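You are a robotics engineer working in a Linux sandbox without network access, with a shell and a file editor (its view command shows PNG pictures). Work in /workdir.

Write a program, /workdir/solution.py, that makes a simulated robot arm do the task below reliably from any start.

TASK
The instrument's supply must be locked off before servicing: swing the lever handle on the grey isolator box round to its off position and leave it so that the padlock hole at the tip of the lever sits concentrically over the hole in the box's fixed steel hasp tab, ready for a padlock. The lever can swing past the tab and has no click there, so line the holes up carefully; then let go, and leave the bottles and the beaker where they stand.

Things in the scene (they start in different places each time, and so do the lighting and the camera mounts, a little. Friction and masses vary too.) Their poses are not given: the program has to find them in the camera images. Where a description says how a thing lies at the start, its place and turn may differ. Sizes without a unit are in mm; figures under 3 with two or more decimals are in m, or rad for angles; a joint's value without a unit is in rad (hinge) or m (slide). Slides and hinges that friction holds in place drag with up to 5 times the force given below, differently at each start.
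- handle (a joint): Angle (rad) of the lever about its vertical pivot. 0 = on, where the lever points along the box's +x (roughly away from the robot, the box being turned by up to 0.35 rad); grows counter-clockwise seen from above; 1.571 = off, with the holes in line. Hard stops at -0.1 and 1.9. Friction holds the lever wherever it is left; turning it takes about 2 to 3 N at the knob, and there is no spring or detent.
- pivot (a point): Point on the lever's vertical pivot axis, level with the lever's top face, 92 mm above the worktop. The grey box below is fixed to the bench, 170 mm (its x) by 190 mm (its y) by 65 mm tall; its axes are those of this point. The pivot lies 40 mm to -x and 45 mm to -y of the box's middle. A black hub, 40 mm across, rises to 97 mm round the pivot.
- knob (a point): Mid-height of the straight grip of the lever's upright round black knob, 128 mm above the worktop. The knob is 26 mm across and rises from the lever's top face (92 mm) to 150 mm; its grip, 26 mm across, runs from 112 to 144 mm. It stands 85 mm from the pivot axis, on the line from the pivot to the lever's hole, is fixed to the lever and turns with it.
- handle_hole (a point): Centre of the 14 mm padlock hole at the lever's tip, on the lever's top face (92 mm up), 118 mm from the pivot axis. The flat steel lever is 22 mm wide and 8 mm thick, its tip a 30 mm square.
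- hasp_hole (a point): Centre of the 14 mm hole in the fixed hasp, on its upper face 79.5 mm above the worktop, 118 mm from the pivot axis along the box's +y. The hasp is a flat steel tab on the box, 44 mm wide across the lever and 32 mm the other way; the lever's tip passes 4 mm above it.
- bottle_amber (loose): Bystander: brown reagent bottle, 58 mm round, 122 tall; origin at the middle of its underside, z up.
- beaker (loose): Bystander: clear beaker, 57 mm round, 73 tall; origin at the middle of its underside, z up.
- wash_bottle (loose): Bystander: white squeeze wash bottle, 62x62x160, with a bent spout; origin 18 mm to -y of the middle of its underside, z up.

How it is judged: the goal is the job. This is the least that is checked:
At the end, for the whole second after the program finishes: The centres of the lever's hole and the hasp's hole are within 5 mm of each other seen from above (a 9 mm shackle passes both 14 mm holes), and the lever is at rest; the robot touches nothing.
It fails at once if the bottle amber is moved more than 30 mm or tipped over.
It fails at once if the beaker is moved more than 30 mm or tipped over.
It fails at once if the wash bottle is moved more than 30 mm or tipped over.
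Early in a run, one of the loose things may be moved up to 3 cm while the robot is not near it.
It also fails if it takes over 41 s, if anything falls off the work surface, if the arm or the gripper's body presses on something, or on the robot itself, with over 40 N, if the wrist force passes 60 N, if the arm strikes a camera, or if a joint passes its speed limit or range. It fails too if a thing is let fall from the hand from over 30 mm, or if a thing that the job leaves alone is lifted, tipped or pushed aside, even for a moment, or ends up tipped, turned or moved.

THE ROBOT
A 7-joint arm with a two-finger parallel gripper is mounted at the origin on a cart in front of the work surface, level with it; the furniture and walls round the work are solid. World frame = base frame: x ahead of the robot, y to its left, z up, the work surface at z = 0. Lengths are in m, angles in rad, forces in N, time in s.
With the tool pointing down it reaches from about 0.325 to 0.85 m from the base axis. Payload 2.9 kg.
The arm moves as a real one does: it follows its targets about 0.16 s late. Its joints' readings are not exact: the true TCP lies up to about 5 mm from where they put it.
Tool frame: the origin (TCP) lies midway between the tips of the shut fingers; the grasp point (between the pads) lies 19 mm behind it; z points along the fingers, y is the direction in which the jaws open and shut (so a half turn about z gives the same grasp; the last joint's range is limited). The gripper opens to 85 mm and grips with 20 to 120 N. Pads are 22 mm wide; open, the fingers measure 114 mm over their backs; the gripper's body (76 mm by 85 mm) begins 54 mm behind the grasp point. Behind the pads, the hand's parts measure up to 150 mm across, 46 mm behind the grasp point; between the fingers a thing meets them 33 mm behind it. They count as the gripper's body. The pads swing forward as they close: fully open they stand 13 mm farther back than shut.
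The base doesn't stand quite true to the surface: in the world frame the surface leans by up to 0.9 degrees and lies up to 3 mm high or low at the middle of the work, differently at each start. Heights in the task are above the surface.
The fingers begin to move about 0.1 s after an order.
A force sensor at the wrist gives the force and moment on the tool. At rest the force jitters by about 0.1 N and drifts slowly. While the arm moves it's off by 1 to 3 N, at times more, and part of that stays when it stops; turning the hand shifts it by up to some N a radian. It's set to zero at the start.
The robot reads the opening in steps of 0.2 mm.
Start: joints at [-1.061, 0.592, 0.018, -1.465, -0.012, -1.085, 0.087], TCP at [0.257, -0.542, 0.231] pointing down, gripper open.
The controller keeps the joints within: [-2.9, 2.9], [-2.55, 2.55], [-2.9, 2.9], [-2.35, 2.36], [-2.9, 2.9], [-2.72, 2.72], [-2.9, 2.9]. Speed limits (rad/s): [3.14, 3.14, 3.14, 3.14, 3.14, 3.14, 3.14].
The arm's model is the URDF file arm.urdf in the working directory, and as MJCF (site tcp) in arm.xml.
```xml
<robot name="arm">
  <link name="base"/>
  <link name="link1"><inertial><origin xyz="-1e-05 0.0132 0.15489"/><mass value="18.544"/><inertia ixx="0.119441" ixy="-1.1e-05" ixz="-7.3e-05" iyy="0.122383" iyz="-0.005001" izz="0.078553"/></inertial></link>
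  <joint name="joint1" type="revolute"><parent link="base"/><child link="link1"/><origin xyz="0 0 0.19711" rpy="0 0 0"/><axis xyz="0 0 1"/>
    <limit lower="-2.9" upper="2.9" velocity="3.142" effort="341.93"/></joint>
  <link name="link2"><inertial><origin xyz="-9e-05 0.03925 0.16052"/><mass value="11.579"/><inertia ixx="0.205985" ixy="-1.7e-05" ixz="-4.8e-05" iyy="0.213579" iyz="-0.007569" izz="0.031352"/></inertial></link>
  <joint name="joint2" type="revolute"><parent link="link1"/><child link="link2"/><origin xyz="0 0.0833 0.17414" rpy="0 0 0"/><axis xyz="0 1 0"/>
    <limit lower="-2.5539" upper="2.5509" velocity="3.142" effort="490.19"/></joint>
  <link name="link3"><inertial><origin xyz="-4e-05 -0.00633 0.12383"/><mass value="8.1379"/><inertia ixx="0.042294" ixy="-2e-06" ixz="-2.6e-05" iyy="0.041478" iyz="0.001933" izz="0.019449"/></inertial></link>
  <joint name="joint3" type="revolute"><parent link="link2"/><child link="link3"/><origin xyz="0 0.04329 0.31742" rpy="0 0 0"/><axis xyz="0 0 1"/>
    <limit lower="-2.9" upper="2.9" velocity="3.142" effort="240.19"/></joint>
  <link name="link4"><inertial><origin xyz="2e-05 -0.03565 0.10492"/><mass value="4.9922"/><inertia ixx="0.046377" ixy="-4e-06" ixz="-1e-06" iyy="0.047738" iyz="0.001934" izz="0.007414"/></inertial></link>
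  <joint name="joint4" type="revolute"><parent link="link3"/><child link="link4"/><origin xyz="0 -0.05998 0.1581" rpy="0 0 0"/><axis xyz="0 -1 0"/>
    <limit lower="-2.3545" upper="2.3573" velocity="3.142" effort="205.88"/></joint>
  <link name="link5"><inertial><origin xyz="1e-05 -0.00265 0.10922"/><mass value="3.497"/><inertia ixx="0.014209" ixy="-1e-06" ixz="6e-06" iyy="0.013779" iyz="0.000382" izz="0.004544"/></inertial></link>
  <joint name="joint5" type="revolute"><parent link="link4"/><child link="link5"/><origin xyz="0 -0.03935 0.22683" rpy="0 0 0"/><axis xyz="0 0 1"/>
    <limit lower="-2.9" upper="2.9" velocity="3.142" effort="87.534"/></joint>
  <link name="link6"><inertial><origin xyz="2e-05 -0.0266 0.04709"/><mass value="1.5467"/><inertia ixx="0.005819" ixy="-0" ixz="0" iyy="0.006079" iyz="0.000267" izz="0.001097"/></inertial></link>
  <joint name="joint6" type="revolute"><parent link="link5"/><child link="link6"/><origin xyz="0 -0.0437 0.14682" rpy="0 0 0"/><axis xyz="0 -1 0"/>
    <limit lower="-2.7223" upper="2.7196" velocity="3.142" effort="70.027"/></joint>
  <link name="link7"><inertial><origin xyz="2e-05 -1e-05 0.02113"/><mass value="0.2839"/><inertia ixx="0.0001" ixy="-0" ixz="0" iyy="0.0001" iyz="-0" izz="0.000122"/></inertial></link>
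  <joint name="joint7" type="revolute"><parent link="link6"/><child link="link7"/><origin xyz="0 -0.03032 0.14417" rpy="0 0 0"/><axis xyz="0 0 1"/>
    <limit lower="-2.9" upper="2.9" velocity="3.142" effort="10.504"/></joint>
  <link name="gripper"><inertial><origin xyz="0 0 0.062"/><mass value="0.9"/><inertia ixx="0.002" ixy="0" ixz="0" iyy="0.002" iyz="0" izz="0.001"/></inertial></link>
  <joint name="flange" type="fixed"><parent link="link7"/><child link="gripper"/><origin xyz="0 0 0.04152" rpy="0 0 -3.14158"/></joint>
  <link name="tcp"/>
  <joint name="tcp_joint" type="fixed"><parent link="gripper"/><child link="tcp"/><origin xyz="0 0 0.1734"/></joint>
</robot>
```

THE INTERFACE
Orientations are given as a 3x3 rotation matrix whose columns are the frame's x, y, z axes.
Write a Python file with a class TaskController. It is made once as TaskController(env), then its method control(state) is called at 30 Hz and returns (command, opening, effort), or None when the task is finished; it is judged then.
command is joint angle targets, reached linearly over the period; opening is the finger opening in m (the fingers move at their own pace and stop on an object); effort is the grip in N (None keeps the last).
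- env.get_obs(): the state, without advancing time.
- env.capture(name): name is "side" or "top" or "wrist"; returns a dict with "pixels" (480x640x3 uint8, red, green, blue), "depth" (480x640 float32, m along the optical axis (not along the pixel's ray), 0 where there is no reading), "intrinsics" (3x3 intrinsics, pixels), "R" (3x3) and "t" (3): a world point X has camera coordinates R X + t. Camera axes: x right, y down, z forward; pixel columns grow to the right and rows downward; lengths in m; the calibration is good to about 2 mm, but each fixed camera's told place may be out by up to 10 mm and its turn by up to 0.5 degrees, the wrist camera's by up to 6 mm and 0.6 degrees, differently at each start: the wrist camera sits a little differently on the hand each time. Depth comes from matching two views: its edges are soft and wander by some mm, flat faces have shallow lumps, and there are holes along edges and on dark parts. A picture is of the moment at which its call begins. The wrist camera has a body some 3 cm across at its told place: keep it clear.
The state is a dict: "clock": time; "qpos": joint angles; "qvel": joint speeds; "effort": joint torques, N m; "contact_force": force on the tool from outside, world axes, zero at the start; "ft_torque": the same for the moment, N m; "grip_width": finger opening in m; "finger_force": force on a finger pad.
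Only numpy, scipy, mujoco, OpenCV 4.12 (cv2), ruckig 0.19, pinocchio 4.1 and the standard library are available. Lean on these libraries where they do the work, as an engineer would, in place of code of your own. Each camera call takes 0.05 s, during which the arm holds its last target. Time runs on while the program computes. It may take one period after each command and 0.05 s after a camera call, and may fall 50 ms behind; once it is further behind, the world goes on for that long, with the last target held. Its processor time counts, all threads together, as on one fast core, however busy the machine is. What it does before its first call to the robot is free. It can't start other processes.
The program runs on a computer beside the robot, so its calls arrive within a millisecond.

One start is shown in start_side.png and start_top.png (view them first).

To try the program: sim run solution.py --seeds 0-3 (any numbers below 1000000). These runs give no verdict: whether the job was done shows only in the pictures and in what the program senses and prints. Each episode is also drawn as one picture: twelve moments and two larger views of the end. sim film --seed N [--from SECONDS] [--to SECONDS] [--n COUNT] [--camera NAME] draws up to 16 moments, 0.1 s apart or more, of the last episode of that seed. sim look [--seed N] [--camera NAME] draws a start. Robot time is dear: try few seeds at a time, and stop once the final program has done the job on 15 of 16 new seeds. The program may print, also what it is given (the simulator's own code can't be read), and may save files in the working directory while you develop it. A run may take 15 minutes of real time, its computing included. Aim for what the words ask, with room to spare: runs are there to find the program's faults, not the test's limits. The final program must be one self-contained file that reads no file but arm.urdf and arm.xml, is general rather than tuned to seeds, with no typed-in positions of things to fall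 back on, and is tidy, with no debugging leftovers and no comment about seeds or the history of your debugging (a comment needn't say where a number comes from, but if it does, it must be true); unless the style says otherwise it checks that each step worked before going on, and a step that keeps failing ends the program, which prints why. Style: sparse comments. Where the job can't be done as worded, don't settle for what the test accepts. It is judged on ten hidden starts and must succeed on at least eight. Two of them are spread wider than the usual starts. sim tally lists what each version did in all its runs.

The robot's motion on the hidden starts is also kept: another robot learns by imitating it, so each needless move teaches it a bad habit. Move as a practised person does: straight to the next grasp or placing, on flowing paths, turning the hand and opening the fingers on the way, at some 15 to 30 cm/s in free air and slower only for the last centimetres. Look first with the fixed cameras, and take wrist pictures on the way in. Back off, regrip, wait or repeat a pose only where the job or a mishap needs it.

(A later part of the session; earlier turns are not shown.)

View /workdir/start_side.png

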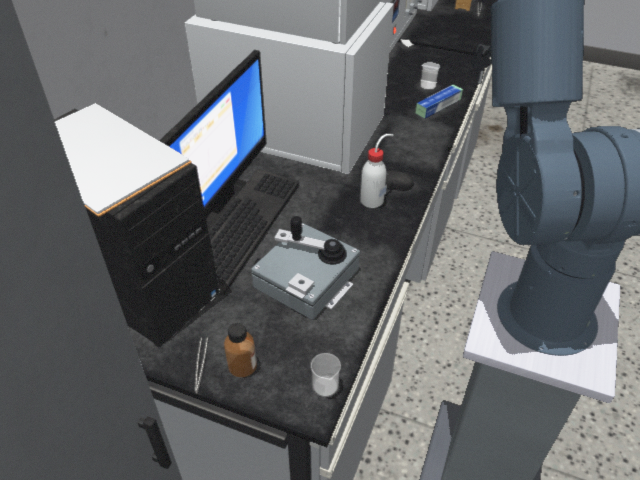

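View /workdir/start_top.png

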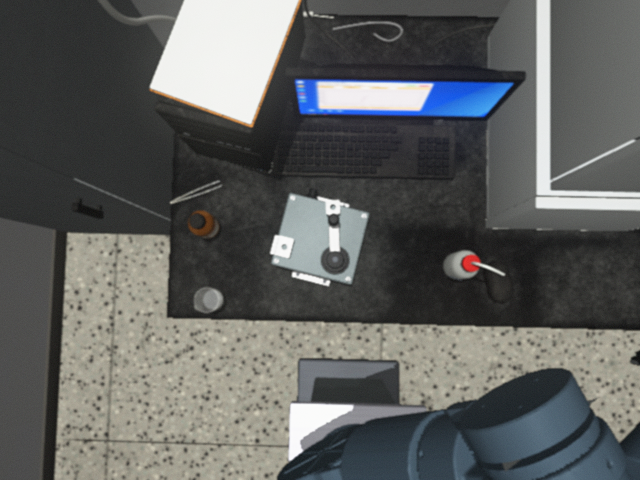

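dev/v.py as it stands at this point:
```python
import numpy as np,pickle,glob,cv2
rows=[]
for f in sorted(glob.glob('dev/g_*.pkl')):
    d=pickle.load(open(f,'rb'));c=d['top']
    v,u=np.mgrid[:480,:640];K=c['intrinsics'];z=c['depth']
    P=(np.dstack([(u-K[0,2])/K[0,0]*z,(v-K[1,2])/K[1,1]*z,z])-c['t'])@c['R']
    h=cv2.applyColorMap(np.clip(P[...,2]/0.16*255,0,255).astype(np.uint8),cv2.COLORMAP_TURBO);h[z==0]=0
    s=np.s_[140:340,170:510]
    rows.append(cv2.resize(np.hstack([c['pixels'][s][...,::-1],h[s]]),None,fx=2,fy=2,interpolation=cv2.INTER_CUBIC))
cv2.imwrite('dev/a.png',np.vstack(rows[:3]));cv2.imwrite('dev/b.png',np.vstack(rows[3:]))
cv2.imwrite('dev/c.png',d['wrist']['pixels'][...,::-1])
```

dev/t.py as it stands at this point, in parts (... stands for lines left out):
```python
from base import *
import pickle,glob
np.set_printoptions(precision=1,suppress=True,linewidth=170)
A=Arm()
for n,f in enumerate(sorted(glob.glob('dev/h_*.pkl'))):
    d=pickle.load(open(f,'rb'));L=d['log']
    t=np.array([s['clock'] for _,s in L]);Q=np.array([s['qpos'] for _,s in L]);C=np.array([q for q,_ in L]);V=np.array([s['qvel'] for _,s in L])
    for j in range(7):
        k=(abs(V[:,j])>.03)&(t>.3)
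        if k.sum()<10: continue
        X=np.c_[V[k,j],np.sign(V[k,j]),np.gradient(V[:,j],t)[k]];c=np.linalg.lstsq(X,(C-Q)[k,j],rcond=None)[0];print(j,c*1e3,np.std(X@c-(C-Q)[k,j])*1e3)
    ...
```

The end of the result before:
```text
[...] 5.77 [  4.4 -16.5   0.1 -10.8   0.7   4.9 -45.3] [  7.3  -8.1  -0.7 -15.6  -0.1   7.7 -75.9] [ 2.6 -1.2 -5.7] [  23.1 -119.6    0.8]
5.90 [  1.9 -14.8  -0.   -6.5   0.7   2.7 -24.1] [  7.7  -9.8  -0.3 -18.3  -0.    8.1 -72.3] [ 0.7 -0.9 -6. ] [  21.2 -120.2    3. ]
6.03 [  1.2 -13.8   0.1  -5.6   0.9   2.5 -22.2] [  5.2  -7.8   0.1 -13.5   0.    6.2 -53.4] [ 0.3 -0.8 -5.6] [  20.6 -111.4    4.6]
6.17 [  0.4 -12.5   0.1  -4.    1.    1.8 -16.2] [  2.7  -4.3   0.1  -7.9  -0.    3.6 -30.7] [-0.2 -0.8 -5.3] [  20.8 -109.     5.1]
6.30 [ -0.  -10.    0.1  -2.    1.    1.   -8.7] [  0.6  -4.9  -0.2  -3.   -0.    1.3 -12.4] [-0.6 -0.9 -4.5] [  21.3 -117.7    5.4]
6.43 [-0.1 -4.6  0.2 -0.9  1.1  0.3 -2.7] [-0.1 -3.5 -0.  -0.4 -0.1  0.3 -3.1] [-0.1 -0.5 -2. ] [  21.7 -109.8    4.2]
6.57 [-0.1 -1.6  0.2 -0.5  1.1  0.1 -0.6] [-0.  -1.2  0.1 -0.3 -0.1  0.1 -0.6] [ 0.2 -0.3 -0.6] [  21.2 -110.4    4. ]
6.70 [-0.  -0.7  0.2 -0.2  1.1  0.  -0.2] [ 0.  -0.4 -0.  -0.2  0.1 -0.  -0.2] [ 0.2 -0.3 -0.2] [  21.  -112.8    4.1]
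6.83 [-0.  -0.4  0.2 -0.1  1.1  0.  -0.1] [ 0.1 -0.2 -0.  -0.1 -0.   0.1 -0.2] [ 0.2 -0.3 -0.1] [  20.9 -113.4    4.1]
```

```bash
cd /workdir; cat > solution.py <<'E'
"""Swing the isolator's lever to off and leave its padlock hole over the hasp's.

The top camera finds the box; the wrist camera refines it on the way in and measures the lever
against the hasp. The jaws enclose the knob with a little play, as a hand holds a crank, so that
the stiff arm never fights the lever's pivot.
"""
from pathlib import Path

import cv2
import mujoco
import numpy as np
import ruckig
from scipy.interpolate import BSpline

cv2.setNumThreads(1)

PERIOD = 1 / 30
CAPTURE_TIME = 0.05
ARM_LAG = 0.16
JOINT_DRAG = np.array([0, 0.009, 0, 0.003, 0, 0, 0])  # rad by which friction holds each joint back

# Box frame: origin on the worktop under the pivot.
BOX_MIDDLE = np.array([0.040, 0.045, 0.0])
BOX_HALF = np.array([0.085, 0.095])
LID_Z, HASP_Z, LEVER_Z, KNOB_TOP_Z = 0.065, 0.0795, 0.092, 0.150
KNOB_ARM, KNOB_WIDTH, HOLE_ARM, HOLE_RADIUS = 0.085, 0.026, 0.118, 0.007
OFF = np.pi / 2
# A pose of the isolator is [x, y, z, roll, pitch, yaw, lever angle].
YAW, LEVER = 5, 6

GRASP_Z, CLEAR_Z, CRUISE_Z = 0.112, 0.185, 0.245  # TCP heights above the worktop
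PLAY = 0.001
OPEN, HOLD, EFFORT = 0.060, KNOB_WIDTH + PLAY, 35.0
LINED_UP, ACCEPTED = 0.0012, 0.0025  # hole offsets: before letting go, and after
TOUCH_FORCE, JAM_FORCE = 15.0, 38.0
ATTEMPTS = 3


class StepFailed(Exception):
    pass


def rot_z(angle):
    c, s = np.cos(angle), np.sin(angle)
    return np.array([[c, -s, 0], [s, c, 0], [0, 0, 1.0]])


def rot_vec(vector):
    return cv2.Rodrigues(np.asarray(vector, float))[0]


def wrap(angle):
    return (angle + np.pi) % (2 * np.pi) - np.pi


def box_rotation(pose):
    return rot_vec([pose[3], pose[4], 0]) @ rot_z(pose[YAW])


def hole_offset(pose):
    return abs(OFF - pose[LEVER]) * HOLE_ARM


# An edge is an array of (point, point a little towards its darker side, point a little along it).
def line(start, end, darker, count):
    start, end = np.array(start, float), np.array(end, float)
    points = start + (np.arange(count)[:, None] + 0.5) / count * (end - start)
    along = (end - start) / np.linalg.norm(end - start)
    return np.stack([points, points + 1e-3 * np.array(darker), points + 1e-3 * along], axis=1)


def dark_disc(centre, radius, count):
    a = np.arange(count) * 2 * np.pi / count
    out = np.c_[np.cos(a), np.sin(a), 0 * a]
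    points = np.array(centre) + radius * out
    return np.stack([points, points - 1e-3 * out, points + 1e-3 * np.cross([0, 0, 1], out)], axis=1)


def bright_plate(x0, x1, y0, y1, z, counts):
    """Sides in the order -y, +y, -x, +x."""
    sides = [((x0, y0, z), (x1, y0, z), (0, -1, 0)), ((x0, y1, z), (x1, y1, z), (0, 1, 0)),
             ((x0, y0, z), (x0, y1, z), (-1, 0, 0)), ((x1, y0, z), (x1, y1, z), (1, 0, 0))]
    return np.vstack([line(*side, count) for side, count in zip(sides, counts)])


def pad_edges(opening):
    """Outline of the dark gripping faces of the fully open pads, in the tool frame."""
    tip, root, half = -0.013, -0.048, 0.011
    edges = []
    for y in (-opening / 2, opening / 2):
        edges += [line((half, y, tip), (half, y, root), (-1, 0, 0), 24),
                  line((-half, y, tip), (-half, y, root), (1, 0, 0), 16),
                  line((-half, y, tip), (half, y, tip), (0, 0, -1), 16)]
    return np.vstack(edges)


LOW, HIGH = BOX_MIDDLE[:2] - BOX_HALF, BOX_MIDDLE[:2] + BOX_HALF
LID_EDGES = bright_plate(LOW[0], HIGH[0], LOW[1], HIGH[1], LID_Z - 0.001, (20, 20, 20, 20))
HASP_EDGES = np.vstack([bright_plate(-0.022, 0.022, 0.102, 0.134, HASP_Z, (12, 0, 14, 14)),
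                        dark_disc((0, HOLE_ARM, HASP_Z), HOLE_RADIUS, 20)])
LEVER_EDGES = np.vstack([bright_plate(0.032, 0.070, -0.011, 0.011, LEVER_Z, (12, 12, 0, 0)),
                         bright_plate(0.103, 0.133, -0.015, 0.015, LEVER_Z, (12, 12, 0, 10)),
                         dark_disc((HOLE_ARM, 0, LEVER_Z), HOLE_RADIUS, 28)])
HUB_OUTLINE = dark_disc((0, 0, 0.070), 0.030, 32)
KNOB_OUTLINE = dark_disc((KNOB_ARM, 0, KNOB_TOP_Z - 0.008), KNOB_WIDTH / 2, 24)
LID_POINTS = np.array([(x, y, LID_Z) for x in np.linspace(LOW[0] + 0.015, HIGH[0] - 0.015, 12)
                       for y in np.linspace(LOW[1] + 0.015, HIGH[1] - 0.015, 12)])


def on_box(pose, points):
    return points @ box_rotation(pose).T + pose[:3]


def on_lever(pose, points):
    return on_box(pose, points @ rot_z(pose[LEVER]).T)


class Picture:
    def __init__(self, shot, correction=np.zeros(6)):
        turn = rot_vec(correction[3:])
        self.R, self.t = turn @ shot["R"], turn @ shot["t"] + correction[:3]
        self.K, self.depth = shot["intrinsics"], shot["depth"]
        self.eye = -self.R.T @ self.t
        self.grey = np.sqrt(cv2.cvtColor(shot["pixels"], cv2.COLOR_RGB2GRAY).astype(np.float32))

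    def in_camera(self, points):
        return points @ self.R.T + self.t

    def project(self, points):
        rays = (points.reshape(-1, 3) @ (self.K @ self.R).T + self.K @ self.t).reshape(points.shape)
        return rays[..., :2] / rays[..., 2:]

    def unproject(self, pixels, depth):
        rays = np.concatenate([(pixels - self.K[:2, 2]) / self.K.diagonal()[:2], np.ones_like(pixels[..., :1])], -1)
        return (rays * depth[..., None] - self.t) @ self.R

    @staticmethod
    def sample(image, pixels, method=cv2.INTER_LINEAR, border=cv2.BORDER_REPLICATE):
        rows = pixels.reshape(len(pixels), -1, 2).astype(np.float32)
        return cv2.remap(image, rows, None, method, borderMode=border).reshape(pixels.shape[:-1])

    def depth_at(self, pixels):
        return self.sample(self.depth, pixels, cv2.INTER_NEAREST, cv2.BORDER_CONSTANT)

    def surface_at(self, points):
        """What the depth image shows in the direction of each point, where it has a reading."""
        pixels = self.project(points)
        depth = self.depth_at(pixels)
        return self.unproject(pixels, depth)[depth > 0]

    def in_view(self, points):
        pixels, depth = self.project(points), self.in_camera(points)[:, 2]
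        seen = self.depth_at(pixels)
        inside = np.all((pixels > 4) & (pixels < np.array(self.depth.shape[::-1]) - 5), axis=1)
        return inside & ((seen == 0) | (seen > depth - 0.025))

    def project_edges(self, edges):
        """Pixels, and unit normals pointing to the darker side."""
        here, darker, along = np.moveaxis(self.project(edges), -2, 0)
        normal = (along - here)[..., ::-1] * (1, -1)
        normal *= np.sign(np.sum(normal * (darker - here), -1, keepdims=True))
        return here, normal / (np.linalg.norm(normal, axis=-1, keepdims=True) + 1e-12)

    def best_match(self, candidates, blur):
        """Index and score of the candidate set of edges that the picture supports best."""
        pixels, normal = self.project_edges(candidates)
        image = cv2.GaussianBlur(self.grey, (0, 0), blur)
        contrast = self.sample(image, pixels - blur * normal) - self.sample(image, pixels + blur * normal)
        score = np.mean(contrast / (np.abs(contrast) + 1.0), axis=1)
        return score.argmax(), score.max()

    def find_edges(self, edges, reach):
        """Where each edge point shows within reach pixels, its normal, and whether it was found."""
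        pixels, normal = self.project_edges(edges)
        steps = np.arange(-reach - 1, reach + 1.1, 0.5)
        profile = self.sample(self.grey, pixels[:, None] + steps[:, None] * normal[:, None])
        drop = profile[:, :-4] - profile[:, 4:]
        peak = np.argmax(np.sqrt(np.maximum(drop, 0)) * (1 - 0.5 * (steps[2:-2] / reach) ** 2), axis=1)
        peak = np.clip(peak, 2, drop.shape[1] - 3)
        rows = np.arange(len(drop))
        peak += np.argmax(np.c_[drop[rows, peak - 1], drop[rows, peak], drop[rows, peak + 1]], axis=1) - 1
        before, top, after = (drop[rows, peak + k] for k in (-1, 0, 1))
        found = (top > 0.2) & (top >= before) & (top >= after)
        shift = steps[2 + peak] + 0.25 * (after - before) / np.maximum(2 * top - before - after, 1e-6) * found
        return pixels + shift[:, None] * normal, normal, found


def robust_step(residuals, params, prior, spread, scale):
    """One Gauss-Newton step with Cauchy weights and a Gaussian prior."""
    r = residuals(params)
    J = np.array([residuals(params + d) - r for d in 1e-6 * np.eye(len(params))]).T / 1e-6
    weighted = J.T / (1 + (r / scale) ** 2)
    return params - np.linalg.solve(weighted @ J + np.diag(spread ** -2.0), weighted @ r + (params - prior) / spread ** 2)


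def grid(*axes):
    return np.stack(np.meshgrid(*axes, indexing="ij"), -1).reshape(-1, len(axes))


def mount_correction(shot, tcp, rotation, opening):
    """Shift and turn of the wrist camera that put the open pads where its picture shows them."""
    picture = Picture(shot)
    edges = pad_edges(opening) @ rotation.T + tcp
    across = np.arange(-0.009, 0.0091, 0.001)
    shifts = grid(across, across, np.arange(-0.006, 0.0061, 0.003))
    best, _ = picture.best_match(edges[::3] + (shifts @ picture.R)[:, None, None], 2.5)
    correction = np.r_[shifts[best], 0, 0, 0]
    local = picture.in_camera(edges)

    def moved(c):
        return (local @ rot_vec(c[3:]).T + c[:3] - picture.t) @ picture.R

    for reach in (6, 4, 3, 2, 2):
        pixels, normal, found = picture.find_edges(moved(correction), reach)

        def residuals(c):
            return np.sum((picture.project(moved(c)[:, 0]) - pixels) * normal, axis=1)[found]

        correction = robust_step(residuals, correction, 0, np.repeat([0.002, 0.002], 3), reach / 3)
    if np.sum(np.abs(residuals(correction)) < 1.5) < 0.5 * len(edges):
        raise StepFailed("the wrist camera does not show the finger pads")
    return correction


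def match_lever(picture, pose, angles, blur):
    edges = np.vstack([LEVER_EDGES, KNOB_OUTLINE])
    candidates = on_box(pose, np.array([edges @ rot_z(a).T for a in angles]))
    return np.r_[pose[:LEVER], angles[picture.best_match(candidates, blur)[0]]]


def match_box(picture, pose, reach, step, turns, blur):
    """Best pose among shifts of the box and turns about its middle, and its score."""
    edges = np.vstack([LID_EDGES[::2], HUB_OUTLINE, HASP_EDGES[::2]])
    across = np.arange(-reach, reach + step / 2, step)
    shifts = grid(across, across, [0.0])
    poses = np.tile(pose, (len(turns), 1))
    poses[:, YAW] += turns
    for turned in poses:
        turned[:3] += on_box(pose, BOX_MIDDLE) - on_box(turned, BOX_MIDDLE)
    candidates = np.concatenate([on_box(turned, edges) + shifts[:, None, None] for turned in poses])
    best, score = picture.best_match(candidates, blur)
    result = poses[best // len(shifts)]
    result[:3] += shifts[best % len(shifts)]
    return result, score


def find_box(picture):
    """Rough pose from the top camera: the broadest thing of the box's height within reach."""
    pixels = grid(np.arange(0.0, 480, 2), np.arange(0.0, 640, 2))[:, ::-1].reshape(240, 320, 2)
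    depth = picture.depth[::2, ::2]
    cloud = picture.unproject(pixels, depth)
    reachable = (depth > 0) & (np.hypot(cloud[..., 0], cloud[..., 1]) < 0.85)
    height = cloud[..., 2] - np.median(cloud[reachable & (np.abs(cloud[..., 2]) < 0.03), 2])
    raised = (reachable & (height > 0.04) & (height < 0.17)).astype(np.uint8)
    raised = cv2.morphologyEx(raised, cv2.MORPH_CLOSE, np.ones((3, 3), np.uint8))
    raised |= cv2.dilate(raised, np.ones((7, 7), np.uint8)) & (depth == 0)
    room = cv2.distanceTransform(raised, cv2.DIST_L2, 5)
    core = (room > 0.8 * room.max()) & (depth > 0)
    if not core.any():
        raise StepFailed("the top camera does not show the isolator box")
    pose = np.r_[np.median(cloud[core], axis=0) - BOX_MIDDLE - (0, 0, LID_Z), np.zeros(4)]
    pose, _ = match_box(picture, pose, 0.015, 0.0075, np.arange(-np.pi, np.pi, 0.08), 3.0)
    pose, score = match_box(picture, pose, 0.008, 0.002, np.arange(-0.08, 0.081, 0.02), 1.5)
    if score < 0.3:
        raise StepFailed("the top camera does not show the isolator box")
    return match_lever(picture, pose, np.arange(-0.15, 1.95, 0.015), 1.5)


def sharp_edges(picture, edges):
    """Edges that are in view and not doubled by a visible side wall."""
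    ray = picture.eye - edges[:, 0]
    wall = np.sum((edges[:, 1] - edges[:, 0]) * ray, axis=1) / 1e-3 / np.linalg.norm(ray, axis=1)
    return picture.in_view(edges[:, 0]) & (wall < 0.04)


def behind_lever(picture, pose, points):
    eye = (picture.eye - pose[:3]) @ box_rotation(pose)
    crossing = points + (eye - points) * (LEVER_Z - points[:, 2:]) / (eye[2] - points[:, 2:])
    x, y, _ = (crossing @ rot_z(pose[LEVER])).T
    return (x > 0) & (x < 0.136) & (np.abs(y) < 0.017)


def refine_box(picture, guess, reach):
    """Pose from a wrist picture, given a guess good to within reach; None if the picture disagrees."""
    pose = guess.copy()
    lid = picture.surface_at(on_box(pose, LID_POINTS))
    lid_error = ((lid - pose[:3]) @ box_rotation(pose))[:, 2] - LID_Z
    near = np.abs(lid_error) < 0.035
    if near.sum() < 20:
        return None
    pose[2] += np.median(lid_error[near])
    lid = lid[np.abs(lid_error - np.median(lid_error[near])) < 0.005]
    pixel = (picture.eye[2] - pose[2] - LEVER_Z) / picture.K[0, 0]
    if reach > 0.01:
        pose, _ = match_box(picture, pose, reach, 0.004, [0.0], 0.003 / pixel)
    pose, _ = match_box(picture, pose, 0.006, 0.0015, [-0.02, 0.0, 0.02], 0.0013 / pixel)
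    pose = match_lever(picture, pose, pose[LEVER] + np.arange(-0.12, 0.121, 0.006), 0.001 / pixel)

    fixed = np.vstack([LID_EDGES, HASP_EDGES])
    fixed = fixed[sharp_edges(picture, on_box(pose, fixed)) & ~behind_lever(picture, pose, fixed[:, 0])]
    moving = LEVER_EDGES[sharp_edges(picture, on_lever(pose, LEVER_EDGES))]
    if min(len(fixed), len(moving)) < 12:
        return None

    def placed(p):
        return np.vstack([on_box(p, fixed), on_lever(p, moving)])

    prior = pose * (1, 1, 1, 0, 0, 1, 1)
    spread = np.array([0.01, 0.01, 0.01, 0.01, 0.01, 0.1, 0.1])
    for search in (6, 4, 3, 2, 2):
        pixels, normal, found = picture.find_edges(placed(pose), search)

        def residuals(p):
            edge_error = np.sum((picture.project(placed(p)[:, 0]) - pixels) * normal, axis=1)
            height_error = (lid - p[:3]) @ box_rotation(p)[:, 2] - LID_Z
            return np.r_[edge_error * found, height_error / 0.002]

        pose = robust_step(residuals, pose, prior, spread, search / 3)
    agrees = found & (np.abs(residuals(pose)[:len(found)]) < 1.5)
    if agrees[:len(fixed)].mean() < 0.4 or agrees[len(fixed):].mean() < 0.3:
        return None
    return pose


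class Arm:
    FREE = [0, 1, 3, 4, 5, 6]  # the third joint stays put, keeping the elbow upright

    def __init__(self):
        beside = Path(__file__).with_name("arm.xml")
        self.model = mujoco.MjModel.from_xml_path(str(beside) if beside.exists() else "arm.xml")
        self.data = mujoco.MjData(self.model)

    def forward(self, q):
        self.data.qpos[:] = q
        mujoco.mj_kinematics(self.model, self.data)
        return self.data.site_xpos[0].copy(), self.data.site_xmat[0].reshape(3, 3).copy()

    def inverse(self, hand, q):
        """Joints near q that point the tool down at hand = [x, y, z, yaw]."""
        goal = rot_z(hand[3]) @ np.diag([1.0, -1.0, -1.0])
        q, J = q.copy(), np.zeros((6, 7))
        for _ in range(20):
            tcp, rotation = self.forward(q)
            error = np.r_[hand[:3] - tcp, cv2.Rodrigues(goal @ rotation.T)[0].ravel()]
            if np.abs(error).max() < 2e-5 and np.all(np.abs(q) < self.model.jnt_range[:, 1] - 0.03):
                return q
            mujoco.mj_comPos(self.model, self.data)
            mujoco.mj_jacSite(self.model, self.data, J[:3], J[3:], 0)
            q[self.FREE] += np.linalg.solve(J[:, self.FREE], error)
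        raise StepFailed(f"the arm cannot reach {np.round(hand, 3)}")


class Glide:
    """Jerk-limited motion of some coordinates, which can be given a new target on the way."""

    def __init__(self, position, speed, accel, jerk, braking=None):
        size = len(position)
        self.planner, self.trajectory = ruckig.Ruckig(size), ruckig.Trajectory(size)
        self.input = ruckig.InputParameter(size)
        self.input.current_position = list(position)
        self.input.max_velocity, self.input.max_acceleration, self.input.max_jerk = (
            [limit] * size for limit in (speed, accel, jerk))
        self.input.min_acceleration = [-(braking or accel)] * size
        self.start = None

    def aim(self, target, now):
        if self.start is not None:
            state = self.trajectory.at_time(now - self.start)
            self.input.current_position, self.input.current_velocity, self.input.current_acceleration = state
        self.input.target_position = list(target)
        self.planner.calculate(self.input, self.trajectory)
        self.start, self.end = now, now + self.trajectory.duration
        return self

    def at(self, time):
        return np.array(self.trajectory.at_time(time - self.start)[0])


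def hand_at_knob(pose, angle, height=GRASP_Z):
    """Jaws across the lever and the wrist camera over its tip."""
    return np.r_[on_box(pose, rot_z(angle) @ (KNOB_ARM, 0, height)), pose[YAW] + angle]


def approach_path(start, pose):
    """Distances and hand poses along one curve that ends straight down over the knob."""
    goal = hand_at_knob(pose, pose[LEVER])
    knots = [start]
    if np.linalg.norm(goal[:2] - start[:2]) > 0.1:
        # Over the bottles, and in from the robot's side, away from the furniture at the back.
        cruise = hand_at_knob(pose, pose[LEVER], CRUISE_Z)
        bend = start + 0.6 * (cruise - start)
        bend[:2] *= 0.85
        bend[2:] = cruise[2] + 0.01, start[3] + 0.8 * (goal[3] - start[3])
        knots += [bend, cruise + (0, 0, 0.01, 0)]
    knots += [hand_at_knob(pose, pose[LEVER], z) for z in (CLEAR_Z + 0.015, CLEAR_Z - 0.025)] + [goal]
    spacing = np.r_[0, 0, 0, np.linspace(0, 1, len(knots) - 2), 1, 1, 1]
    hands = BSpline(spacing, np.array(knots), 3)(np.linspace(0, 1, 400))
    return np.r_[0, np.cumsum(np.linalg.norm(np.diff(hands[:, :3], axis=0), axis=1))], hands


class TaskController:
    def __init__(self, env):
        self.env, self.arm = env, Arm()
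        self.state = env.get_obs()
        self.q = np.array(self.state["qpos"], float)
        tcp, rotation = self.arm.forward(self.q)
        self.hand = np.r_[tcp, np.arctan2(rotation[1, 0], rotation[0, 0])]
        self.opening, self.time = OPEN, 0.0
        self.correction = self.pose = None
        self.steps = self.job()

    def control(self, state):
        self.update(state)
        return next(self.steps, None)

    def update(self, state):
        # A long hold-up pauses the motion rather than making the targets jump.
        self.time += min(state["clock"] - self.state["clock"], CAPTURE_TIME + 0.005)
        self.state = state

    def command(self, motion, lead=0.0):
        self.hand = motion(self.time + PERIOD + lead)
        self.q = self.arm.inverse(self.hand, self.q)
        speed = (self.arm.inverse(motion(self.time + 2 * PERIOD + lead), self.q) - self.q) / PERIOD
        return self.q + JOINT_DRAG * np.tanh(speed / 0.04), self.opening, EFFORT

    def force(self):
        return np.linalg.norm(self.state["contact_force"])

    def lever_in_hand(self, pose):
        """The lever angle at which the knob is midway between the jaws."""
        x, y, _ = (self.arm.forward(self.state["qpos"])[0] - pose[:3]) @ box_rotation(pose)
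        return np.arctan2(y, x)

    def look(self, guess, reach=0.006):
        pose = refine_box(Picture(self.env.capture("wrist"), self.correction), guess, reach)
        self.update(self.env.get_obs())
        return pose

    def job(self):
        try:
            self.survey()
            for _ in range(ATTEMPTS):
                if (yield from self.take_knob()):
                    yield from self.swing()
                if (yield from self.let_go()) and hole_offset(self.pose) < ACCEPTED:
                    print(f"Lever off: the holes are {1000 * hole_offset(self.pose):.1f} mm apart.")
                    return
            raise StepFailed(f"the holes were not seen in line after {ATTEMPTS} attempts")
        except StepFailed as reason:
            print(f"Stopped: {reason}.")

    def survey(self):
        def pads():
            state = self.env.get_obs()
            return mount_correction(self.env.capture("wrist"), *self.arm.forward(state["qpos"]), state["grip_width"])

        self.correction = self.with_retries(pads)
        self.pose = self.with_retries(lambda: find_box(Picture(self.env.capture("top"))))
        self.update(self.env.get_obs())

    @staticmethod
    def with_retries(step):
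        for _ in range(ATTEMPTS - 1):
            try:
                return step()
            except StepFailed:
                pass
        return step()

    def take_knob(self):
        """Travel to the knob, correcting the aim from wrist pictures, and close the jaws round it."""
        distance, hands = approach_path(self.hand, self.pose)
        progress = Glide([0.0], 0.28, 0.7, 3.0, braking=0.22).aim([distance[-1]], self.time)
        shift = Glide(np.zeros(4), 0.3, 0.6, 5.0).aim(np.zeros(4), self.time)

        def motion(time):
            s = progress.at(time)[0]
            return np.array([np.interp(s, distance, column) for column in hands.T]) + shift.at(time)

        def remaining():
            return distance[-1] - progress.at(self.time)[0]

        looks, seen = [d for d in (0.16, 0.075) if d < distance[-1]], distance[-1] < 0.16
        while self.time < max(progress.end, shift.end):
            if looks and remaining() < looks.pop(0) if looks and remaining() < looks[0] else False:
                yield self.command(motion, CAPTURE_TIME / 2)
                pose = self.look(self.pose, 0.006 if seen else 0.028)
                if pose is not None:
                    self.pose, seen = pose, True
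                    shift.aim(hand_at_knob(pose, pose[LEVER]) - hands[-1], self.time)
            if self.force() > TOUCH_FORCE or not (seen or looks):
                print("The way to the knob is not as expected; backing off.")
                return False
            if remaining() < 0.012:
                self.opening = HOLD
            yield self.command(motion)
        self.opening = HOLD
        deadline = self.time + 1.0
        while self.state["grip_width"] > HOLD + 0.003:
            if self.time > deadline:
                print("The jaws did not close round the knob; backing off.")
                return False
            yield self.command(motion)
        return True

    def swing(self):
        """Carry the knob round the pivot until a wrist picture shows the holes in line."""
        arc = self.pose.copy()
        direction = np.sign(OFF - arc[LEVER])
        slack = PLAY / KNOB_ARM
        goal = OFF + direction * slack / 2
        angle = Glide([arc[LEVER]], 1.3, 3.0, 15.0, braking=1.6).aim([goal], self.time)

        def motion(time):
            return hand_at_knob(arc, angle.at(time)[0])

        def measure():
            held = self.lever_in_hand(arc)
            return held, self.look(np.r_[self.pose[:LEVER], held + arc[YAW] - self.pose[YAW]])

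        previewed = abs(goal - arc[LEVER]) < 0.6
        for _ in range(ATTEMPTS + 1):
            while self.time < angle.end + 0.6 and (
                    self.time < angle.end or abs(self.lever_in_hand(arc) - goal) * KNOB_ARM > 0.0006):
                if self.force() > JAM_FORCE:
                    print("The lever is jammed; letting go.")
                    self.pose[LEVER] = self.lever_in_hand(self.pose)
                    return
                if not previewed and abs(goal - self.lever_in_hand(arc)) < 0.42:
                    previewed = True
                    yield self.command(motion, CAPTURE_TIME / 2)
                    held, pose = measure()
                    if pose is not None:
                        self.pose, goal = pose, held + OFF - pose[LEVER]
                        angle.aim([goal], self.time)
                yield self.command(motion)
            held, pose = measure()
            if pose is None:
                self.pose[LEVER] = self.lever_in_hand(self.pose)
                return
            self.pose = pose
            if hole_offset(pose) < LINED_UP:
                return
            error = OFF - pose[LEVER]
            goal = held + error + (np.sign(error) - direction) * slack / 2
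            direction = np.sign(error)
            angle.aim([goal], self.time)

    def let_go(self):
        """Open the jaws, rise clear of the knob and see where the lever stands."""
        start, self.opening = self.hand.copy(), OPEN
        deadline = self.time + 1.0
        while self.state["grip_width"] < HOLD + 0.003:
            if self.time > deadline:
                raise StepFailed("the jaws do not open")
            yield self.command(lambda time: start)
        height = Glide([start[2]], 0.2, 0.6, 4.0).aim([self.pose[2] + CLEAR_Z], self.time)

        def motion(time):
            return np.r_[start[:2], height.at(time), start[3]]

        while self.time < height.end + ARM_LAG:
            yield self.command(motion)
        for _ in range(ATTEMPTS):
            pose = self.look(self.pose, 0.028)
            if pose is not None:
                self.pose = pose
                return True
        raise StepFailed("the wrist camera does not show the lever and the hasp")
E
python - <<'E'
s=open('/workdir/solution.py').read()
s=s.replace("""            if looks and remaining() < looks.pop(0) if looks and remaining() < looks[0] else False:
""","""            if looks and remaining() < looks[0]:
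                looks.pop(0)
""")
open('/workdir/solution.py','w').write(s)
E
cat > dev/off.py <<'E'
import sys;sys.path.insert(0,'/workdir')
from solution import *
import pickle,glob,time
np.set_printoptions(precision=2,suppress=True,linewidth=170)
A=Arm()
def draw(shot,pic,E,box=None,z=2):
    im=cv2.resize(shot['pixels'][...,::-1],None,fx=z,fy=z,interpolation=cv2.INTER_CUBIC)
    for u in pic.project(E[:,0]): cv2.circle(im,tuple((((u+.5)*z-.5)*16).astype(int)),20,(0,0,255),-1,cv2.LINE_AA,4)
    return im
def allE(p): return np.vstack([on_box(p,np.vstack([LID_EDGES,HASP_EDGES,HUB_OUTLINE])),on_lever(p,np.vstack([LEVER_EDGES,KNOB_OUTLINE]))])
if __name__=='__main__':
  ims=[];ts=[]
  for f in sorted(glob.glob('dev/g_*.pkl')):
    d=pickle.load(open(f,'rb'));o=d['obs'];p,R=A.forward(o['qpos']);t=time.time()
    c=mount_correction(d['wrist'],p,R,o['grip_width']);t1=time.time();pic=Picture(d['top']);po=find_box(pic);print(c*1e3,po*1e3,t1-t,time.time()-t1)
    ims.append(draw(d['wrist'],Picture(d['wrist'],c),pad_edges(o['grip_width'])@R.T+p)[580:])
    u,v=(pic.project(on_box(po,BOX_MIDDLE))*4).astype(int);ts.append(draw(d['top'],pic,allE(po),z=4)[v-260:v+260,u-260:u+260])
  cv2.imwrite('dev/a.png',np.vstack(ims[:4]));cv2.imwrite('dev/b.png',np.vstack([np.hstack(ts[:3]),np.hstack(ts[3:])]))
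  for n,f in enumerate(sorted(glob.glob('dev/h_*.pkl'))):
    d=pickle.load(open(f,'rb'));W=d['w'];o=W[0][1]
    c=mount_correction(W[0][0],*A.forward(o['qpos']),o['grip_width']);po=find_box(Picture(d['top']));print(c*1e3,'\n',po*1e3);ims=[]
    for i,(s,st) in enumerate(W[1:]):
        t=time.time();pic=Picture(s,c);r=refine_box(pic,po,.028 if i==0 else .006);t=time.time()-t
        if r is not None: po=r
        print(r is not None,po*1e3,t);ims.append(draw(s,pic,allE(po))[:,:960])
    cv2.imwrite('dev/w%d.png'%n,np.vstack([np.hstack(ims[1:3]),np.hstack(ims[3:5])]))
E
python dev/off.py
```

```text
[ 2.91  1.31 -1.84 -0.1  -1.95 -2.04] [ 462.    -77.08   -0.92    0.      0.   -861.59  435.  ] 0.0201718807220459 0.07177090644836426
[ 1.29 -2.06 -3.18 -0.18 -2.56 -2.32] [ 438.11   48.63   -1.26    0.      0.   -201.59   -0.  ] 0.013936042785644531 0.06121230125427246
[-2.75  0.1  -1.27 -0.43 -3.11 -1.99] [439.55 207.49   2.44   0.     0.   278.41 135.  ] 0.014044761657714844 0.058794498443603516
[ 1.36  1.49  1.43 -0.34  0.91  0.36] [442.5   -4.52  10.05   0.     0.    38.41 300.  ] 0.014562368392944336 0.05942654609680176
[ 2.16 -6.9   0.38  0.68  0.19 -0.05] [ 430.53   94.7   -13.37    0.      0.   -101.59  -15.  ] 0.014039754867553711 0.05573678016662598
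[ 1.13 -4.54  3.32  0.51 -2.38 -2.52] [513.18  42.26  -5.12   0.     0.    78.41 300.  ] 0.014463663101196289 0.059821128845214844
[ 1.49  1.59  1.44 -0.26  0.74 -0.  ] 
 [443.48  -3.22  10.4    0.     0.    38.41 300.  ]
True [430.62  -9.61  -4.1    3.28  -1.17  50.03 321.83] 0.014864683151245117
True [431.49  -8.44  -4.72   8.24  -9.56  44.74 304.27] 0.01033782958984375
True [431.01  -8.19  -4.71   8.76  -7.71  41.19 306.55] 0.010268211364746094
True [432.26  -9.26  -5.08  16.58  -7.08  45.45 313.9 ] 0.010787010192871094
True [432.85  -9.13  -4.91  16.89  -5.66  41.67 312.18] 0.010705232620239258
[ 2.54  1.71 -1.53  0.05  0.46  0.59] 
 [ 462.13  -77.45   -1.62    0.      0.   -861.59  435.  ]
True [ 452.66  -75.53   -1.8    14.85    2.91 -841.06  448.41] 0.015115737915039062
True [ 453.32  -75.94   -2.61   11.29    1.55 -836.33  431.78] 0.010236501693725586
True [ 453.81  -76.4    -2.93   12.91   -0.93 -837.92  433.11] 0.010434389114379883
True [ 452.8   -78.17   -2.81   13.08    6.74 -836.96  432.68] 0.010012626647949219
True [ 452.78  -78.6    -2.46   16.13   11.5  -840.26  433.63] 0.01006174087524414
[-2.74  0.16 -1.24 -0.42 -2.6  -1.74] 
 [439.53 207.89   2.43   0.     0.   278.41 120.  ]
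True [438.87 191.67  -2.8   -3.03  14.81 293.39 147.6 ] 0.014021635055541992
True [439.81 192.76  -3.22  -0.89   7.99 295.   130.08] 0.010015010833740234
False [439.81 192.76  -3.22  -0.89   7.99 295.   130.08] 0.010282754898071289
True [441.62 190.36  -1.95 -10.39  13.12 290.84 141.92] 0.009969949722290039
True [442.37 190.1   -1.44 -14.72  18.05 290.51 139.03] 0.009961128234863281
```

View /workdir/dev/a.png

View /workdir/dev/b.png

View /workdir/dev/w2.png

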